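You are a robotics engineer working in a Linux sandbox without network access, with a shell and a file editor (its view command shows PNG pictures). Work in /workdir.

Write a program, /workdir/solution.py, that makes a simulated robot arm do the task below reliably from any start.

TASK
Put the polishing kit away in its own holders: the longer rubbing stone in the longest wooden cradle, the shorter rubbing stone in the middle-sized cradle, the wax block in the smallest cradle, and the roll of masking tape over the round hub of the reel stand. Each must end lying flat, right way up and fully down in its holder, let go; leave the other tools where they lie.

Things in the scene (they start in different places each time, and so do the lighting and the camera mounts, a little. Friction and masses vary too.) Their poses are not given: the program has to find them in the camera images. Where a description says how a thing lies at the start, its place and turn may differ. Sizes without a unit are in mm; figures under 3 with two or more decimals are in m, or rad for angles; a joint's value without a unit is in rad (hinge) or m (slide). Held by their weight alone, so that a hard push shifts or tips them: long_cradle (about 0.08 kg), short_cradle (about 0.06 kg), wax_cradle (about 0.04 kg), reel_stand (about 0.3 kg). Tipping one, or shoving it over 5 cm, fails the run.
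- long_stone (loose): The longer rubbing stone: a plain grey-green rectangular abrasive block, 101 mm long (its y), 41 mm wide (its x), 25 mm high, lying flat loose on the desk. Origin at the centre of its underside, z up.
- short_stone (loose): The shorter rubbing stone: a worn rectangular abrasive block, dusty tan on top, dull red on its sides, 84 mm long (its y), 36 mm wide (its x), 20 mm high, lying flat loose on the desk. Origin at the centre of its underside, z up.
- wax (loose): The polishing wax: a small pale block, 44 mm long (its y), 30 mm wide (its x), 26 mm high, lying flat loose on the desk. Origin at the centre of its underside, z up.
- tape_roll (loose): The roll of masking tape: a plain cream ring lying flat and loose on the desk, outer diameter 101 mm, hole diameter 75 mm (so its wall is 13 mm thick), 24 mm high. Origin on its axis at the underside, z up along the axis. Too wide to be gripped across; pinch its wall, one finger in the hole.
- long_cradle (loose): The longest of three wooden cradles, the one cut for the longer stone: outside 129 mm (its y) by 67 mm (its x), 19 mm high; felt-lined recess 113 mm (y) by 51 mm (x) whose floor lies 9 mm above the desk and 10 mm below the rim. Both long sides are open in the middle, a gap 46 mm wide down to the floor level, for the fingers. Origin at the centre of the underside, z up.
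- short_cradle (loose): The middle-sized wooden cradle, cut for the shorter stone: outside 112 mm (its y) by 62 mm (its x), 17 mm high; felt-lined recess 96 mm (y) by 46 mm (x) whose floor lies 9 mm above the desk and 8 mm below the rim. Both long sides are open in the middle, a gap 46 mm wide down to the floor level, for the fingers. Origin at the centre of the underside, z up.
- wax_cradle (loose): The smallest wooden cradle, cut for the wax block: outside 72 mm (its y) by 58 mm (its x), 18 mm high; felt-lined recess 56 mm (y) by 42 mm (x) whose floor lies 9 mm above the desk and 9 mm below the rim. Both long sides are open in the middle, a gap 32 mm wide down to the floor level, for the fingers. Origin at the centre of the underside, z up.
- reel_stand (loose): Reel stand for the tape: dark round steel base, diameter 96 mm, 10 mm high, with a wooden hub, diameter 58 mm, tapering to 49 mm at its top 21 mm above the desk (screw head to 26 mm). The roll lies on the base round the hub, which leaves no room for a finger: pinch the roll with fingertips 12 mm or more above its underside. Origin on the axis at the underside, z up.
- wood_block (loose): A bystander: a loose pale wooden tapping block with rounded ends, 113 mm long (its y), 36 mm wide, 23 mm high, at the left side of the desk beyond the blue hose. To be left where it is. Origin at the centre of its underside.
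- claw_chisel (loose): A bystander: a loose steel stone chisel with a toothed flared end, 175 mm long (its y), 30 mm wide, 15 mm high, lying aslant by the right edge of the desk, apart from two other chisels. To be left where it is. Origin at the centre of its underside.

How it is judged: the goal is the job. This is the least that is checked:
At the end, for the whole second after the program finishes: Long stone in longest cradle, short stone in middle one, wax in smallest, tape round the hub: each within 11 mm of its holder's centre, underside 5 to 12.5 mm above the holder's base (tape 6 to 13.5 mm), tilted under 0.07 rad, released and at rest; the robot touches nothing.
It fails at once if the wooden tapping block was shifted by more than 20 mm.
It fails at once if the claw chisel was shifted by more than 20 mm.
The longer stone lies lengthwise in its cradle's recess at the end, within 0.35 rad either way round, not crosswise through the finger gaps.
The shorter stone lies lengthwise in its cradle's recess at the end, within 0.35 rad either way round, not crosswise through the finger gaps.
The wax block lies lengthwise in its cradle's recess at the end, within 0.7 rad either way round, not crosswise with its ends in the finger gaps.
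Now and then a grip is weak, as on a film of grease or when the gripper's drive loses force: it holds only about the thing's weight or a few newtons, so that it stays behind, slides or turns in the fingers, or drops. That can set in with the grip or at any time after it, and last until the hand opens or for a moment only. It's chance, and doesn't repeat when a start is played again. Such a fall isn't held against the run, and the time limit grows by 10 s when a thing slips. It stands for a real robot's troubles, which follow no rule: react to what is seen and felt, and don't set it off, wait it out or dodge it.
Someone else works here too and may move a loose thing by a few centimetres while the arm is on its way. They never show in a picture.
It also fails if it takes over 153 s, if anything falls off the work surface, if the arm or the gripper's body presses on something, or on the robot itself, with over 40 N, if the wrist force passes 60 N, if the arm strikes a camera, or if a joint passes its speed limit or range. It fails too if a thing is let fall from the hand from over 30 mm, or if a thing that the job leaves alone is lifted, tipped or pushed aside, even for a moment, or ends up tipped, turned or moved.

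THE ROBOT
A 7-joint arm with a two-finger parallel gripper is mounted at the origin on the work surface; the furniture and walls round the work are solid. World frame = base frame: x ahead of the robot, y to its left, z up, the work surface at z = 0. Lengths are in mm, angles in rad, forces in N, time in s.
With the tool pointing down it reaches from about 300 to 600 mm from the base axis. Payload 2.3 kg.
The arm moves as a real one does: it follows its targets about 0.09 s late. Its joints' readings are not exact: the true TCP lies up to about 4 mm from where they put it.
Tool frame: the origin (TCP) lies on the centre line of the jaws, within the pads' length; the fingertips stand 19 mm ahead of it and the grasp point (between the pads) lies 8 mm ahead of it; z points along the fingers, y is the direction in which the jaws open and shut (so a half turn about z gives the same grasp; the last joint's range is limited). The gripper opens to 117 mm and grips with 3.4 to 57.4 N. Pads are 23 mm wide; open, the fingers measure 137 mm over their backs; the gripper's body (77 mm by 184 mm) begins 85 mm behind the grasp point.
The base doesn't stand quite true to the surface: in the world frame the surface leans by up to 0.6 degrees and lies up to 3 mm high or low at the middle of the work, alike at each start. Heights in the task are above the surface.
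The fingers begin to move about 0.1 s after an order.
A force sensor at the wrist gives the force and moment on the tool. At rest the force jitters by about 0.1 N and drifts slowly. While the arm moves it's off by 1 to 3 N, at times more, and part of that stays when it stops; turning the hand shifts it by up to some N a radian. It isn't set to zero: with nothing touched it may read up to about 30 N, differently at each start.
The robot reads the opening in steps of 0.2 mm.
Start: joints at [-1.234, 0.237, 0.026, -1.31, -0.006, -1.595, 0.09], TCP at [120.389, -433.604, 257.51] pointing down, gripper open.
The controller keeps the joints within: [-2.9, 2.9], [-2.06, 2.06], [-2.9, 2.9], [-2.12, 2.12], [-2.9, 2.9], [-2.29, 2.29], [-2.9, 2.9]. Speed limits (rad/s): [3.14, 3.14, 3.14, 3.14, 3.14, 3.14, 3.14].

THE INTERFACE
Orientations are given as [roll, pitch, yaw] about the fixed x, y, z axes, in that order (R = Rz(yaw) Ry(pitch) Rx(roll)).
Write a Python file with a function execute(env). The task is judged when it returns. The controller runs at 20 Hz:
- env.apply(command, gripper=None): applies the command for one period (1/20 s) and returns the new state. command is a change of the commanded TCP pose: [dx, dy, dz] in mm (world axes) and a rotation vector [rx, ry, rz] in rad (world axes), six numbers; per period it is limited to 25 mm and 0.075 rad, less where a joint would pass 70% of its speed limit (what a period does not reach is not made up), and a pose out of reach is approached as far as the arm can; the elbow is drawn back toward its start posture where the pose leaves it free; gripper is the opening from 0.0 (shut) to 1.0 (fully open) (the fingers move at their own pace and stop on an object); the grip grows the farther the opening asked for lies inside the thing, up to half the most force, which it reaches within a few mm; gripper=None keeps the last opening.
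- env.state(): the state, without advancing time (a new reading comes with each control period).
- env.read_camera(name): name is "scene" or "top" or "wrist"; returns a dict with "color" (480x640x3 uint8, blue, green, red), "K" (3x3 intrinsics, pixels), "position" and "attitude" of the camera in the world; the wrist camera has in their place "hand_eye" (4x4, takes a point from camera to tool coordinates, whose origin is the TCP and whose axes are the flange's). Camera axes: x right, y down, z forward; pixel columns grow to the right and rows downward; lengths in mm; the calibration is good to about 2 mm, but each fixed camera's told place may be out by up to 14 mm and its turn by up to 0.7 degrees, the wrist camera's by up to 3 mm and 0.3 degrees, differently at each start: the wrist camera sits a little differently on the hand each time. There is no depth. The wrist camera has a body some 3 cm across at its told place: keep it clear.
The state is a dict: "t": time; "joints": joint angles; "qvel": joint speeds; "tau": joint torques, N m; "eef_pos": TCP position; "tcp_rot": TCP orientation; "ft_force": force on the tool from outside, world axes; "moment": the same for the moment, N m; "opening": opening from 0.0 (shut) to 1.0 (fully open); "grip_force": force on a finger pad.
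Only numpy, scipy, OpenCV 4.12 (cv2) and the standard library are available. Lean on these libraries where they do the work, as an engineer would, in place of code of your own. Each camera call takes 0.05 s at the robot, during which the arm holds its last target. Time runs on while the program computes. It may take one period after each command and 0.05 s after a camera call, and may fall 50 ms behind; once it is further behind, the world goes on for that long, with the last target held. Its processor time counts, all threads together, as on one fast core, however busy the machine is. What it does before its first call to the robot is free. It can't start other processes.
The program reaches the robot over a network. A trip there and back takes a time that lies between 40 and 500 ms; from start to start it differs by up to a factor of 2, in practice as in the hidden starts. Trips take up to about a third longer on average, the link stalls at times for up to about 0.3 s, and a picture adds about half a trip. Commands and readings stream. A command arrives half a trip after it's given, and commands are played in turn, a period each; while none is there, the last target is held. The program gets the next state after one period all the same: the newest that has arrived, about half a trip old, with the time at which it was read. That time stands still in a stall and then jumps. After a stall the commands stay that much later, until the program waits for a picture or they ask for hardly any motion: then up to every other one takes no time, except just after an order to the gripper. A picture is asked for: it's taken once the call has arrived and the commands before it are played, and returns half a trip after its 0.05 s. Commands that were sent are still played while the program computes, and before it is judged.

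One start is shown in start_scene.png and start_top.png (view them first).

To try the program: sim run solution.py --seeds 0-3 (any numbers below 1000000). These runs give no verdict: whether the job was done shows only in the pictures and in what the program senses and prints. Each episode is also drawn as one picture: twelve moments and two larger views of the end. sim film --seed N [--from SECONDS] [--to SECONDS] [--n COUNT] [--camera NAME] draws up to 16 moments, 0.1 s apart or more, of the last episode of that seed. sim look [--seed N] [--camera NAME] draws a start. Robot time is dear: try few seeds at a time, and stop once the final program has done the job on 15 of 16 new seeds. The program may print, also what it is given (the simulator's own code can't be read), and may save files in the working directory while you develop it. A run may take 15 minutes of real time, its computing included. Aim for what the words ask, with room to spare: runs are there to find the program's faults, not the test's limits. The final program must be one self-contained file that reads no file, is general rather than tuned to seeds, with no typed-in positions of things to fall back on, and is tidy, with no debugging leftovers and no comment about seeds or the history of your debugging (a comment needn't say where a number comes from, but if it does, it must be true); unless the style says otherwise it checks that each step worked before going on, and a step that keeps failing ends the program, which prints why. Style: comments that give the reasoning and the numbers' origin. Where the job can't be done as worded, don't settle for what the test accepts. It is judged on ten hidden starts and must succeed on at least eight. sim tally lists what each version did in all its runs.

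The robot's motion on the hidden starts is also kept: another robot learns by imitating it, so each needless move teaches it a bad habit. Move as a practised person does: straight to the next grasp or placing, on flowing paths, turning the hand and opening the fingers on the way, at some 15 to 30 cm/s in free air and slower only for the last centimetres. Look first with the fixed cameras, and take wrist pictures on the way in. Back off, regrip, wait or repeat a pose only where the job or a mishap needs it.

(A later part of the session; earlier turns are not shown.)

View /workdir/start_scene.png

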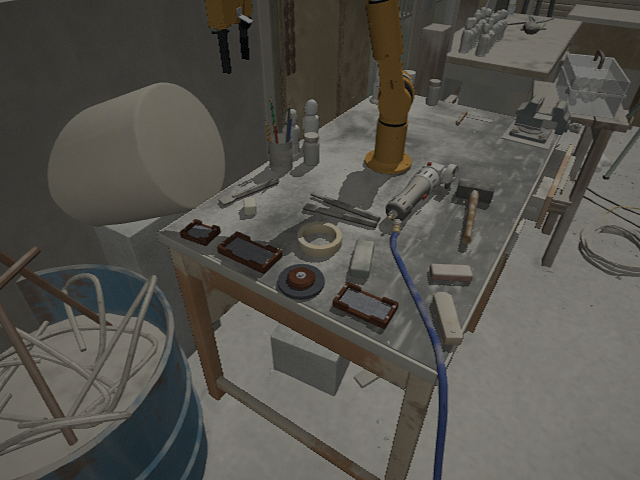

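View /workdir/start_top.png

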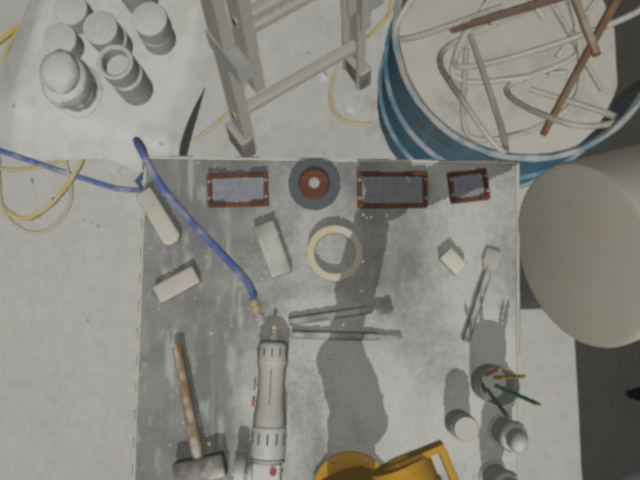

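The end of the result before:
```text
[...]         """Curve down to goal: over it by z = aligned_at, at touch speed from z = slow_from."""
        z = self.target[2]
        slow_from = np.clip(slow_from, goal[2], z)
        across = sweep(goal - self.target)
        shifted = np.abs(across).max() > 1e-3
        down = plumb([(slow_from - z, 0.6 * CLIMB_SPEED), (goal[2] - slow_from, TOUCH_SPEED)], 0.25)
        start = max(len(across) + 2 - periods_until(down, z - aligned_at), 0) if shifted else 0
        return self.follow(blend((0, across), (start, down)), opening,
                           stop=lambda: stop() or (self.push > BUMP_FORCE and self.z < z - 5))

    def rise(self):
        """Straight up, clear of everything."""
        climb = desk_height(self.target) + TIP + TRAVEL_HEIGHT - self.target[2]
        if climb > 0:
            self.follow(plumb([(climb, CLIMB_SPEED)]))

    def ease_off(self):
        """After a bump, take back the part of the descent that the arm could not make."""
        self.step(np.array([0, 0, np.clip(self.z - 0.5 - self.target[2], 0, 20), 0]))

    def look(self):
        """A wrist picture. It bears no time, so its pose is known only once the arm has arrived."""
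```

```bash
cd /workdir && sed -n 620,1140p solution.py
```

View /workdir/pics/film_34_303.png

```text
        """A wrist picture. It bears no time, so its pose is known only once the arm has arrived."""
        def arrived():
            gap = self.state["eef_pos"] - self.target[:3]
            turn = wrap(self.state["tcp_rot"][2] - self.target[3])
            return np.hypot(*gap[:2]) < 4 and abs(gap[2]) < 6 and abs(turn) < 0.03

        self.wait(0.1)
        if not self.wait(2.0, arrived):  # the controller clipped part of the path
            self.target += np.r_[self.state["eef_pos"] - self.target[:3],
                                 wrap(self.state["tcp_rot"][2] - self.target[3])]
        shot = self.env.read_camera("wrist")
        self.state = self.at_rest = self.env.state()
        tool = self.tool_at_picture()
        view = View(shot, tool @ shot["hand_eye"], tool)
        if not self.mount_errors or (self.opening > 45 and self.state["grip_force"] < 0.5):
            self.mount_errors.append(mount_error(view, self.opening))
        # The median, as a fingertip seen against something dark can mislead.
        view.pose = tool @ frame(np.median(self.mount_errors, axis=0)) @ shot["hand_eye"]
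        hide_hand(view, self.opening)
        return view

    def tool_at_picture(self):
        """The tool's frame when the picture was taken, about 0.2 s before the present reading.

        The hand still sways round the base by a few mm, with a period near 0.8 s. A quarter of
        that earlier its place follows mainly from its present speed; the two factors are fitted
        to the scatter of things seen in several pictures.
        """
        (x, y, _), speeds = self.state["eef_pos"], self.state["qvel"]
        sideways = np.r_[unit(np.arctan2(y, x) + np.pi / 2), 0]
        offset = (self.state["eef_pos"] - self.target[:3]) @ sideways
        # Joints 1 and 3 swing the TCP on about its distance from the base, joint 5 on about 300 mm.
        speed = np.hypot(x, y) * (speeds[0] + speeds[2]) + 300 * speeds[4]
        return frame(-np.clip(0.82 * offset + 0.12 * speed, -6, 6) * sideways) @ self.tool


# ======================================================================== planning

# The flat inner pad meets the tape's round hole with its corners, at sqrt(37.5^2 - 11.5^2)
# = 35.7 mm from the axis, and the outer pad at 50.5 mm; the opening then reads about 15.5 mm.
TAPE_PINCH, TAPE_PINCH_RADIUS = 15.5, 43.1
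FINGER_GAP = 8.0          # each side, on the way down; a wrist picture is good to about 2 mm
REACH = 600.0
RIGHT_LIMIT = -345.0      # the stone drum beside the desk starts at about y = -360 at hand height


class Grip(NamedTuple):
    """A way to hold a thing."""
    width: float          # between the pads
    tip_height: float     # fingertips above the thing's underside
    turn: float = 0.0     # of its long axis from the tool's x axis
    along: float = 0.0    # its centre's place along the tool's x axis
    offset: float = 0.0   # and along the y axis: the tape's alone is not between the pads
    penalty: float = 0.0  # s


class Move(NamedTuple):
    """How one thing gets into its holder."""
    item: Shape
    grip: Grip
    pick_yaw: float
    place_yaw: float


def grips(item):
    if item.round:  # by the wall, 1.5 mm higher than the least that the hub allows
        return [Grip(TAPE_PINCH, 13.5, offset=side * TAPE_PINCH_RADIUS) for side in (-1, 1)]
    # A stone is taken across the middle, and low, for the pads to cover its centre of mass. Any
    # other grip keeps the fingertips above the cradle's rim (10 mm at most); so does the one for
    # the wax, whose cradle has gaps only 7 mm wider than a finger.
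    low, high = 5.0, 12.0
    # Grips near one end or by both ends are for when a neighbour leaves a finger no room.
    return [Grip(item.width, high if item is WAX else low),
            *(Grip(item.width, high, along=side * item.length / 4, penalty=3.0) for side in (-1, 1)),
            Grip(item.length, high, turn=np.pi / 2, penalty=4.0)]


def jaw_axis(yaw):
    """The tool's y axis in the world, fingers pointing down."""
    return unit(yaw - np.pi / 2)


def hand_pose(grip, pose, yaw, height):
    """The hand pose, turned nearest to yaw, that has a thing at pose with its underside at height."""
    if not grip.offset:
        yaw += wrap(pose[2] - grip.turn - yaw, np.pi)
    xy = pose[:2] - grip.along * unit(yaw) - grip.offset * jaw_axis(yaw)
    return np.r_[xy, desk_height(xy) + height + grip.tip_height + TIP, yaw]


def held_frame(tool, grip, slip=(0, 0, 0, 0)):
    """Frame of a held thing; slip = (along the pads, down them, turn between them, droop)."""
    pivot = TIP - 8.0     # about the middle of where the pads touch
    return (tool @ frame((slip[0], 0, slip[1] + pivot), (slip[3], slip[2], 0))
            @ frame((grip.along, grip.offset, TIP + grip.tip_height - pivot), (np.pi, 0, -grip.turn)))


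def finger_spots(hand, grip):
    """Points along the backs of both open fingers, seen from above."""
    back = (grip.width / 2 + FINGER_GAP + FINGER_THICK) * jaw_axis(hand[3])
    return np.array([hand[:2] + side * back + along * unit(hand[3])
                     for side in (-1, 1) for along in (-FINGER_HALF, 0, FINGER_HALF)])


def travel_times(a, b):
    """Table of times between rows (x, y, yaw); less turning wins among equals."""
    way = np.linalg.norm(a[:, None, :2] - b[None, :, :2], axis=2) / TRAVEL_SPEED
    turn = np.abs(a[:, None, 2] - b[None, :, 2]) / TURN_SPEED
    return np.maximum(way, turn) + 0.2 * turn


def survey(env, camera):
    """A fixed camera's view, and the best (score, pose) of each shape in it."""
    shot = env.read_camera(camera)
    view, found = View(shot, frame(shot["position"], shot["attitude"])), {}
    # The most distinct shapes first; each is then hidden from the search for the rest.
    for shape in (*HOLDER.values(), TAPE, TAPPING_BLOCK, SHORT_STONE, LONG_STONE, WAX):
        found[shape] = view.find(shape, WORK_CENTRE, WORK_HALF, count=8 if shape.plain else 3)[0]
        view.hide(shape.hull(lying(found[shape][1])), 1)
    return view, found


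class Desk:
    """What is known of where things lie."""

    CELL = 2.0            # of the clutter map

    def __init__(self, env):
        view, found = survey(env, "top")
        self.poses = {shape: pose for shape, (_, pose) in found.items()}
        doubtful = [shape for shape, (score, _) in found.items() if score < SURE]
        if doubtful:
            # An overexposed top has no colour; the scene camera sees a thing's sides as well.
            _, aslant = survey(env, "scene")
            shift = np.median([found[shape][1] - aslant[shape][1] for shape in found], axis=0)
            for shape in doubtful:
                top_score, (score, pose) = found[shape][0], aslant[shape]
                if max(score, top_score) < LIKELY and shape is not TAPPING_BLOCK:
                    raise Failure(f"neither fixed camera shows the {shape.name}")
                pose = pose + shift * (1, 1, 0)
                # Where both found the same thing, the top camera has its place better.
                if score > top_score and apart(pose, self.poses[shape]) > 25:
                    self.poses[shape] = pose
                    view.hide(shape.hull(lying(pose)), 4)
        self.first_seen = dict(self.poses)
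        self.shifts = {}      # wrist camera's place minus top camera's, for the things seen by both
        self.map_clutter(view)

    def map_clutter(self, view):
        """Distance to the nearest other tool: whatever is redder or much bluer than the desk."""
        grid = (WORK_CENTRE - WORK_HALF, (2 * WORK_HALF / self.CELL).astype(int), self.CELL, 10.0)
        tint = cv2.medianBlur(view.from_above(view.ratios[RED], *grid), 5)
        unknown = view.from_above(cv2.erode(view.clear, np.ones((5, 5))), *grid) > 0
        # The dusty chisels are only just warmer than the desk; the hose is far bluer.
        clutter = ndimage.binary_opening(((tint > 0.025) | (tint < -0.2)) & unknown, np.ones((3, 3)))
        self.clutter_distance = ndimage.distance_transform_edt(~clutter) * self.CELL

    @property
    def top_error(self):
        """The top camera's error; as a median it is not misled by one thing having been moved."""
        return np.median(list(self.shifts.values()) or [(0.0, 0.0)], axis=0)

    def update(self, shape, pose):
        """Note a pose from the wrist camera, and correct those it has not seen yet."""
        self.shifts.setdefault(shape, (pose - self.first_seen[shape])[:2])
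        self.poses[shape] = pose
        for other, first in self.first_seen.items():
            if other not in self.shifts:
                self.poses[other] = first + np.r_[self.top_error, 0]

    def room(self, spots, ignore):
        """Free distance round the spots, not counting the shapes in ignore."""
        cells = (spots - self.top_error - (WORK_CENTRE - WORK_HALF)) / self.CELL
        gaps = [shape.distance(pose, spots) for shape, pose in self.poses.items() if shape not in ignore]
        gaps.append(ndimage.map_coordinates(self.clutter_distance, cells.T[::-1], order=1, mode="nearest"))
        return np.min(gaps)

    def overlapping(self, item):
        """The other things that reach under item."""
        outline = item.footprint(self.poses[item])
        return [shape for shape, pose in self.poses.items()
                if shape is not item and shape.distance(pose, outline).min() < 0]

    def stances(self, item, grip, at, ignore):
        """Rows (x, y, yaw, penalty in s) of the ways to hold item at the place of shape at."""
        pose = self.poses[at]
        bearing = np.arctan2(pose[1], pose[0])
        yaws = np.arange(24) * np.pi / 12 if item.round else pose[2] - grip.turn + np.array([0, np.pi])
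        rows = []
        for angle in wrap(yaws - bearing):
            if abs(angle) > 2.3:  # about the last joint's angle, which ends at 2.9
                continue
            x, y, _, yaw = hand = hand_pose(grip, pose, bearing + angle, 0)
            # The camera's body reaches 86 mm along the tool's x axis.
            rightmost = y + min(86 * np.sin(yaw), -np.abs(unit(yaw)) @ BODY_HALF[::-1])
            # Each mm lacking from 10 mm of finger room, or beyond a limit, counts as 0.3 s.
            lacking = (10 - self.room(finger_spots(hand, grip), {item, at, *ignore}),
                       RIGHT_LIMIT - rightmost, np.hypot(x, y) - REACH)
            rows.append((x, y, yaw, 0.3 * np.maximum(lacking, 0).sum()))
        return np.array(rows)

    def plan(self, items, hand, ignore=()):
        """The moves, in order, that take least time and leave the fingers room."""
        stances = lru_cache(maxsize=None)(self.stances)

        @lru_cache(maxsize=None)
        def beginnings(left):
            """All first picks (x, y, yaw) for the items left, each with its best time and plan."""
            picks, times, plans = [], [], []
            gone = frozenset((*items, *ignore)) - frozenset(left)
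            for item in left:
                rest = tuple(other for other in left if other is not item)
                for grip in grips(item):
                    pick, place = (stances(item, grip, at, gone) for at in (item, HOLDER[item]))
                    after, sequels = best_from(place, rest)
                    table = travel_times(pick, place) + place[:, 3] + after
                    picks.extend(pick)
                    times.extend(grip.penalty + pick[:, 3] + table.min(axis=1))
                    plans += [[Move(item, grip, row[2], place[k, 2]), *sequels[k]]
                              for row, k in zip(pick, table.argmin(axis=1))]
            return np.array(picks), np.array(times), plans

        def best_from(hands, left):
            if not left:
                return np.zeros(len(hands)), [[]] * len(hands)
            picks, times, plans = beginnings(left)
            table = travel_times(hands, picks) + times
            return table.min(axis=1), [plans[k] for k in table.argmin(axis=1)]

        return best_from(hand[None, [0, 1, 3]], tuple(items))[1][0]


# ======================================================================== the job

SEARCH_RADIUS = 65.0      # the top camera's error plus a move of a few centimetres
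MOVED = 8.0               # the cameras agree to about 4 mm on a thing that has not been moved
FIRM_GRIP = 20.0          # a sound grip reads about 29 N, a slippery one about half of that
TRIES = 5


def lies_in(item, pose, holder_pose):
    """Whether a thing at pose fits within its holder, with 1 mm to spare for the picture's error."""
    if item.round:
        return apart(pose, holder_pose) < (TAPE_HOLE - HUB) / 2 - 1
    corners = transform(np.linalg.inv(lying(holder_pose)), item.hull(lying(pose)))
    return bool(np.all(np.abs(corners[:, :2]) < np.array(HOLDER[item].recess) / 2 - 1))


class Job:
    def __init__(self, env):
        self.arm = Arm(env)
        self.desk = Desk(env)
        self.on_desk = [*HOLDER.values(), *HOLDER]  # the holders, and the things not yet put away
        self.holding = False
        self.faltered = False  # the present grip has felt weak, or took the thing from a slope

    def run(self):
        for move in self.desk.plan(list(HOLDER), self.arm.target):
            self.put_away(move)
            self.on_desk.remove(move.item)
            self.report(move.item, f"seated in the {HOLDER[move.item].name}")
        self.arm.rise()

    def report(self, item, news):
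        print(f"{self.arm.state['t']:.1f} s, {item.name}: {news}")

    def put_away(self, move):
        """Get one thing into its holder, taking it up again after each mishap."""
        item, astray = move.item, False  # astray: it may lie anywhere near, even on other things
        for _ in range(TRIES):
            try:
                move, height = self.approach(move, astray)
                if astray and lies_in(item, self.desk.poses[item], self.desk.poses[HOLDER[item]]):
                    return
                self.grasp(move, height)
                self.place(move)
                return
            except Mishap as mishap:
                self.report(item, mishap)
                astray = True
        raise Failure(f"the {item.name} is not seated in the {HOLDER[item].name} after {TRIES} tries")

    # ---- finding things with the wrist camera ----

    def best_match(self, view, shape, radius=SEARCH_RADIUS, height=0.0):
        """(score, pose); of two like matches, the one nearer to where the shape was last known."""
        known = self.desk.poses[shape]
        matches = view.find(shape, known, radius, height)
        return max(matches, key=lambda m: m[0] - 0.1 * apart(m[1], known) / radius)

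    def refresh(self, view, shapes):
        """Bring up to date those of the shapes on the desk that a wrist picture shows well."""
        for shape in shapes:
            points, _ = shape.outline(lying(self.desk.poses[shape]), view.eye)
            if view.sample(view.clear, view.project(points), order=0).mean() > 0.4:
                score, pose = view.find(shape, self.desk.poses[shape], 40.0, count=1)[0]
                if score > LIKELY and view.pins_down(shape, lying(pose)):
                    self.desk.update(shape, pose)

    def find_item(self, view, item, astray, radius=SEARCH_RADIUS):
        """(score, pose, height of the underside's centre above the desk)."""
        if not astray:
            return (*self.best_match(view, item, radius), 0.0)
        holder = HOLDER[item]
        if apart(self.desk.poses[holder], self.desk.poses[item]) < 80:
            score, pose = self.best_match(view, holder, 25.0)  # the mishap may have shifted it
            if score > FOUND:
                self.desk.update(holder, pose)
        score, pose, height = max(((*self.best_match(view, item, radius, h), h)
                                   for h in (0.0, holder.floor, 20.0)), key=lambda m: m[0])

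        def flat_at(level):
            guess = view.slide(pose, item.height / 2 + height, item.height / 2 + level)
            return view.fit(item, lambda p: lying(p, level), guess, item.spread)

        if lies_in(item, seated := flat_at(holder.floor), self.desk.poses[holder]):
            return score, seated, holder.floor
        on_desk = flat_at(0.0)
        if self.desk.room(item.footprint(on_desk), {item}) > 1:  # nothing there to lie on
            return score, on_desk, 0.0

        def propped(p):
            return lying(p, p[3]) @ frame((0, 0, 0), (p[4], p[5], 0))

        fit = view.fit(item, propped, (*pose, height, 0, 0), (*item.spread, 5, 0.15, 0.15), (5, 4, 2.5))
        centre = transform(propped(fit), (0, 0, item.height / 2))
        floors = [h.floor for h in HOLDER.values() if h.distance(self.desk.poses[h], centre[:2]) < 0]
        score = max(score, view.score(item, propped(fit)))
        return score, np.r_[centre[:2], fit[2]], max(fit[3], 0.0, *floors)

    def find_slip(self, view, move):
        """How the thing sits in the fingers (see held_frame); as gripped, unless it clearly isn't."""
        item = move.item
        spread = (5, 1.5, 0.05, 0.05 if item.round else 1e-3)  # flat pads keep a block from drooping
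        starts = [(0, 0, 0, 0), (0, 7, 0, 0), (0, 14, 0, 0), (0, 3, 0.25, 0), (0, 3, -0.25, 0)]
        if item.round:
            starts[2] = (0, 2, 0, 0.25 * np.sign(move.grip.offset))

        def to_frame(slip):
            return held_frame(view.tool, move.grip, slip)

        slips = [view.fit(item, to_frame, start, spread) for start in starts]
        scores = [view.score(item, to_frame(slip)) for slip in slips]
        scores[0] += 0.08  # the benefit of the doubt
        slip = slips[np.argmax(scores)]
        # One picture gives depth only to about 6 mm and tilt to 0.13 rad. Within that, and with a
        # grip that never faltered, only the place along the pads is in question.
        if self.faltered or slip[1] > 8 or np.abs(slip[2:]).max() > 0.17:
            return slip
        return view.fit(item, to_frame, starts[0], (5, 0.01, 1e-4, 1e-4))

    # ---- the steps ----

    def approach(self, move, astray):
        """Go over the thing and find it there; returns the move, revised if need be, and its height."""
        arm, desk, item = self.arm, self.desk, move.item
        first = not arm.mount_errors

        def look_from(tip_height, opening):
            arm.travel(hand_pose(move.grip, desk.poses[item], yaw, tip_height - move.grip.tip_height),
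                       opening)
            return arm.look()

        yaw = arm.target[3] if astray else move.pick_yaw
        if first:  # with the fingers still wide open, which suits mount_error best
            arm.swing_in(hand_pose(move.grip, desk.poses[item], yaw, LOOK_HEIGHT))
            view = arm.look()
            self.refresh(view, self.on_desk)  # measures the top camera's error, up to 30 mm
        elif astray:
            view = look_from(LOOK_HEIGHT + 20, FULL_OPENING)
        else:
            view = look_from(LOOK_HEIGHT, move.grip.width + 2 * FINGER_GAP)
        score, pose, height = self.find_item(view, item, astray)
        if score < (SURE if astray or apart(pose, desk.poses[item]) > MOVED else FOUND):
            # Behind a finger or farther off: from 150 mm up the picture spans half the desk.
            score, pose, height = self.find_item(look_from(150.0, FULL_OPENING), item, True, 150.0)
            if score > LIKELY:
                desk.poses[item] = pose
                view = look_from(LOOK_HEIGHT + 20, FULL_OPENING)
                score, pose, height = self.find_item(view, item, True, 25.0)
            if score < LIKELY:
                raise Failure(f"the {item.name} is not to be seen lying flat; it may have tipped over")
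        desk.update(item, pose)
        if not first:  # a neighbour within 55 mm may have been moved into a finger's way
            self.refresh(view, [other for other in self.on_desk if other is not item
                                and other.distance(desk.poses[other], pose[:2]) < item.width / 2 + 55])
        spots = finger_spots(hand_pose(move.grip, pose, move.pick_yaw, height), move.grip)
        if astray or desk.room(spots, {item}) < 5:
            # It or a neighbour has moved: choose anew. What it lies on is not in the fingers' way.
            move, = desk.plan([item], arm.target, desk.overlapping(item) if height > 6 else ())
        return move, height

    def grasp(self, move, height):
        arm, item, grip = self.arm, move.item, move.grip
        goal = hand_pose(grip, self.desk.poses[item], move.pick_yaw, height)
        # In a tight place, share the room evenly between the thing and its neighbour.
        room = self.desk.room(finger_spots(goal, grip), {item})
        gap = FINGER_GAP if height else np.clip((FINGER_GAP + room) / 2, 3.5, FINGER_GAP)
        opening = grip.width + 2 * gap
        top = goal[2] - grip.tip_height + item.height  # z with the fingertips level with its top
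        margin = 10.0 if height else 2.0               # a propped thing may slope
        if not arm.lower(goal, top + margin + 3, top + margin, opening):
            arm.ease_off()
            if arm.z > top - 6:
                raise Mishap("a finger landed on something")

        def closed():
            return self.lost(grip) or (arm.state["grip_force"] > 0.5 and arm.opening < grip.width + 2.5)

        for _ in range(2):
            # 10 mm inside the thing gives the full force, and makes its loss show in the opening.
            arm.step(opening=grip.width - 10)
            arm.wait(1.5, lambda: closed() or arm.push > 2 * BUMP_FORCE)
            if arm.push > 2 * BUMP_FORCE:
                arm.ease_off()
                arm.wait(1.0, closed)
            firm = arm.wait(0.35, lambda: arm.state["grip_force"] > FIRM_GRIP)  # outlasts a link stall
            width = arm.opening
            if firm and abs(width - grip.width) < 3:
                self.holding, self.faltered = True, height > 0
                return
            self.let_go(opening)
            if abs(width - grip.width) >= 3:
                raise Mishap(f"the fingers closed to {width:.0f} mm, not {grip.width:.0f} mm")
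            self.report(item, "the grip feels weak")
            arm.wait(1.0, lambda: arm.opening > grip.width + 4)
        raise Mishap("no firm grip")

    def place(self, move):
        """Take the held thing to its holder and let go; any doubt about its seat calls for a look."""
        error = self.set_down(move, self.carry(move))
        if error > 5 and not self.faltered:  # on the rim or the hub: lift, look and aim once more
            error = self.set_down(move, self.carry(move))
        twist = self.arm.twist
        self.let_go(move.grip.width + 10)
        self.desk.poses[move.item] = self.desk.poses[HOLDER[move.item]]
        # Sound placings stop within 1 mm of the proper height, with under 0.3 N m on the wrist. A
        # thing caught on one side turns in the fingers, which shows less in the height than there.
        if self.faltered or twist > 0.45 or not -2.0 < error < 1.2:
            raise Mishap(f"doubtful seat ({error:+.0f} mm, {twist:.1f} N m)")

    def carry(self, move):
        """Bring the thing over its holder and find the holder there; returns the slip in the fingers."""
        arm, desk, grip, holder = self.arm, self.desk, move.grip, HOLDER[move.item]

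        def look_from(aside, height, radius):
            goal = hand_pose(grip, desk.poses[holder], move.place_yaw, height)
            goal[:2] += aside
            arm.travel(goal, hang=TIP + grip.tip_height, stop=lambda: self.note_loss(move))
            self.check_held(move)
            view = arm.look()
            self.check_held(move)
            slip = self.find_slip(view, move)
            hide_item(view, move.item, held_frame(view.tool, grip, slip))
            score, pose = self.best_match(view, holder, radius)
            return score * view.pins_down(holder, lying(pose)), pose, slip

        score, pose, slip = look_from(0.0, LOOK_HEIGHT, SEARCH_RADIUS)
        if score < (LIKELY if apart(pose, desk.poses[holder]) > MOVED else FOUND):
            # The holder has been moved, and the thing hides too much of it: look past it.
            score, pose, slip = look_from((-60.0, 0.0), TRAVEL_HEIGHT + 20, SEARCH_RADIUS + 15)
            if score < FOUND:
                raise Failure(f"the {holder.name} is not to be seen")
        desk.update(holder, pose)
        return slip

    def set_down(self, move, slip):
        """Lower the thing until it touches; returns how far above its proper height the hand stopped."""
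        arm, item, grip, holder = self.arm, move.item, move.grip, HOLDER[move.item]
        goal = hand_pose(grip, self.desk.poses[holder], move.place_yaw, holder.floor)
        tool = frame(goal[:3], (np.pi, 0, goal[3]))
        meant, held = item.hull(held_frame(tool, grip)), item.hull(held_frame(tool, grip, slip))
        goal[:2] += (meant - held).mean(axis=0)[:2]
        sag = max(meant[:, 2].min() - held[:, 2].min(), 0)
        seat = goal[2]
        rim = seat + sag + holder.height - holder.floor

        def touching():
            return arm.push > (2.5 if arm.z < goal[2] + 3 else BUMP_FORCE)

        # Aim 1 mm deep, which presses with about 5 N; feel further only if nothing is there.
        # The picture overrates the sag by up to 6 mm.
        for z in np.arange(seat + max(sag - 6, 0) - 1, seat - 8, -3.0):
            goal[2] = z
            if arm.lower(goal, rim + 8, rim + 2, stop=lambda: self.note_loss(move)):
                arm.wait(1.5, lambda: touching() or arm.z < goal[2] + 0.3 or self.note_loss(move))
            self.check_held(move)
            if arm.wait(0.2, touching):
                break
        error = arm.z - seat
        if arm.z > goal[2] + 2.5:
            arm.ease_off()
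        return error

    def let_go(self, opening):
        self.holding = False
        self.arm.step(opening=opening)
        self.arm.wait(0.2)  # the fingers start 0.1 s after the order

    def lost(self, grip):
        return self.arm.opening < grip.width - 5

    def note_loss(self, move):
        """Whether the thing has left the fingers; the first reading that says so tells where."""
        self.faltered |= self.arm.state["grip_force"] < FIRM_GRIP
        if self.holding and self.lost(move.grip):
            self.holding = False
            T = held_frame(self.arm.tool, move.grip)
            self.desk.poses[move.item] = np.r_[T[:2, 3], np.arctan2(T[1, 0], T[0, 0])]
        return not self.holding

    def check_held(self, move):
        if self.note_loss(move):
            raise Mishap("slipped from the fingers")


def execute(env):
    try:
        Job(env).run()
    except Failure as failure:
        print(f"Stopped: {failure}.")
```

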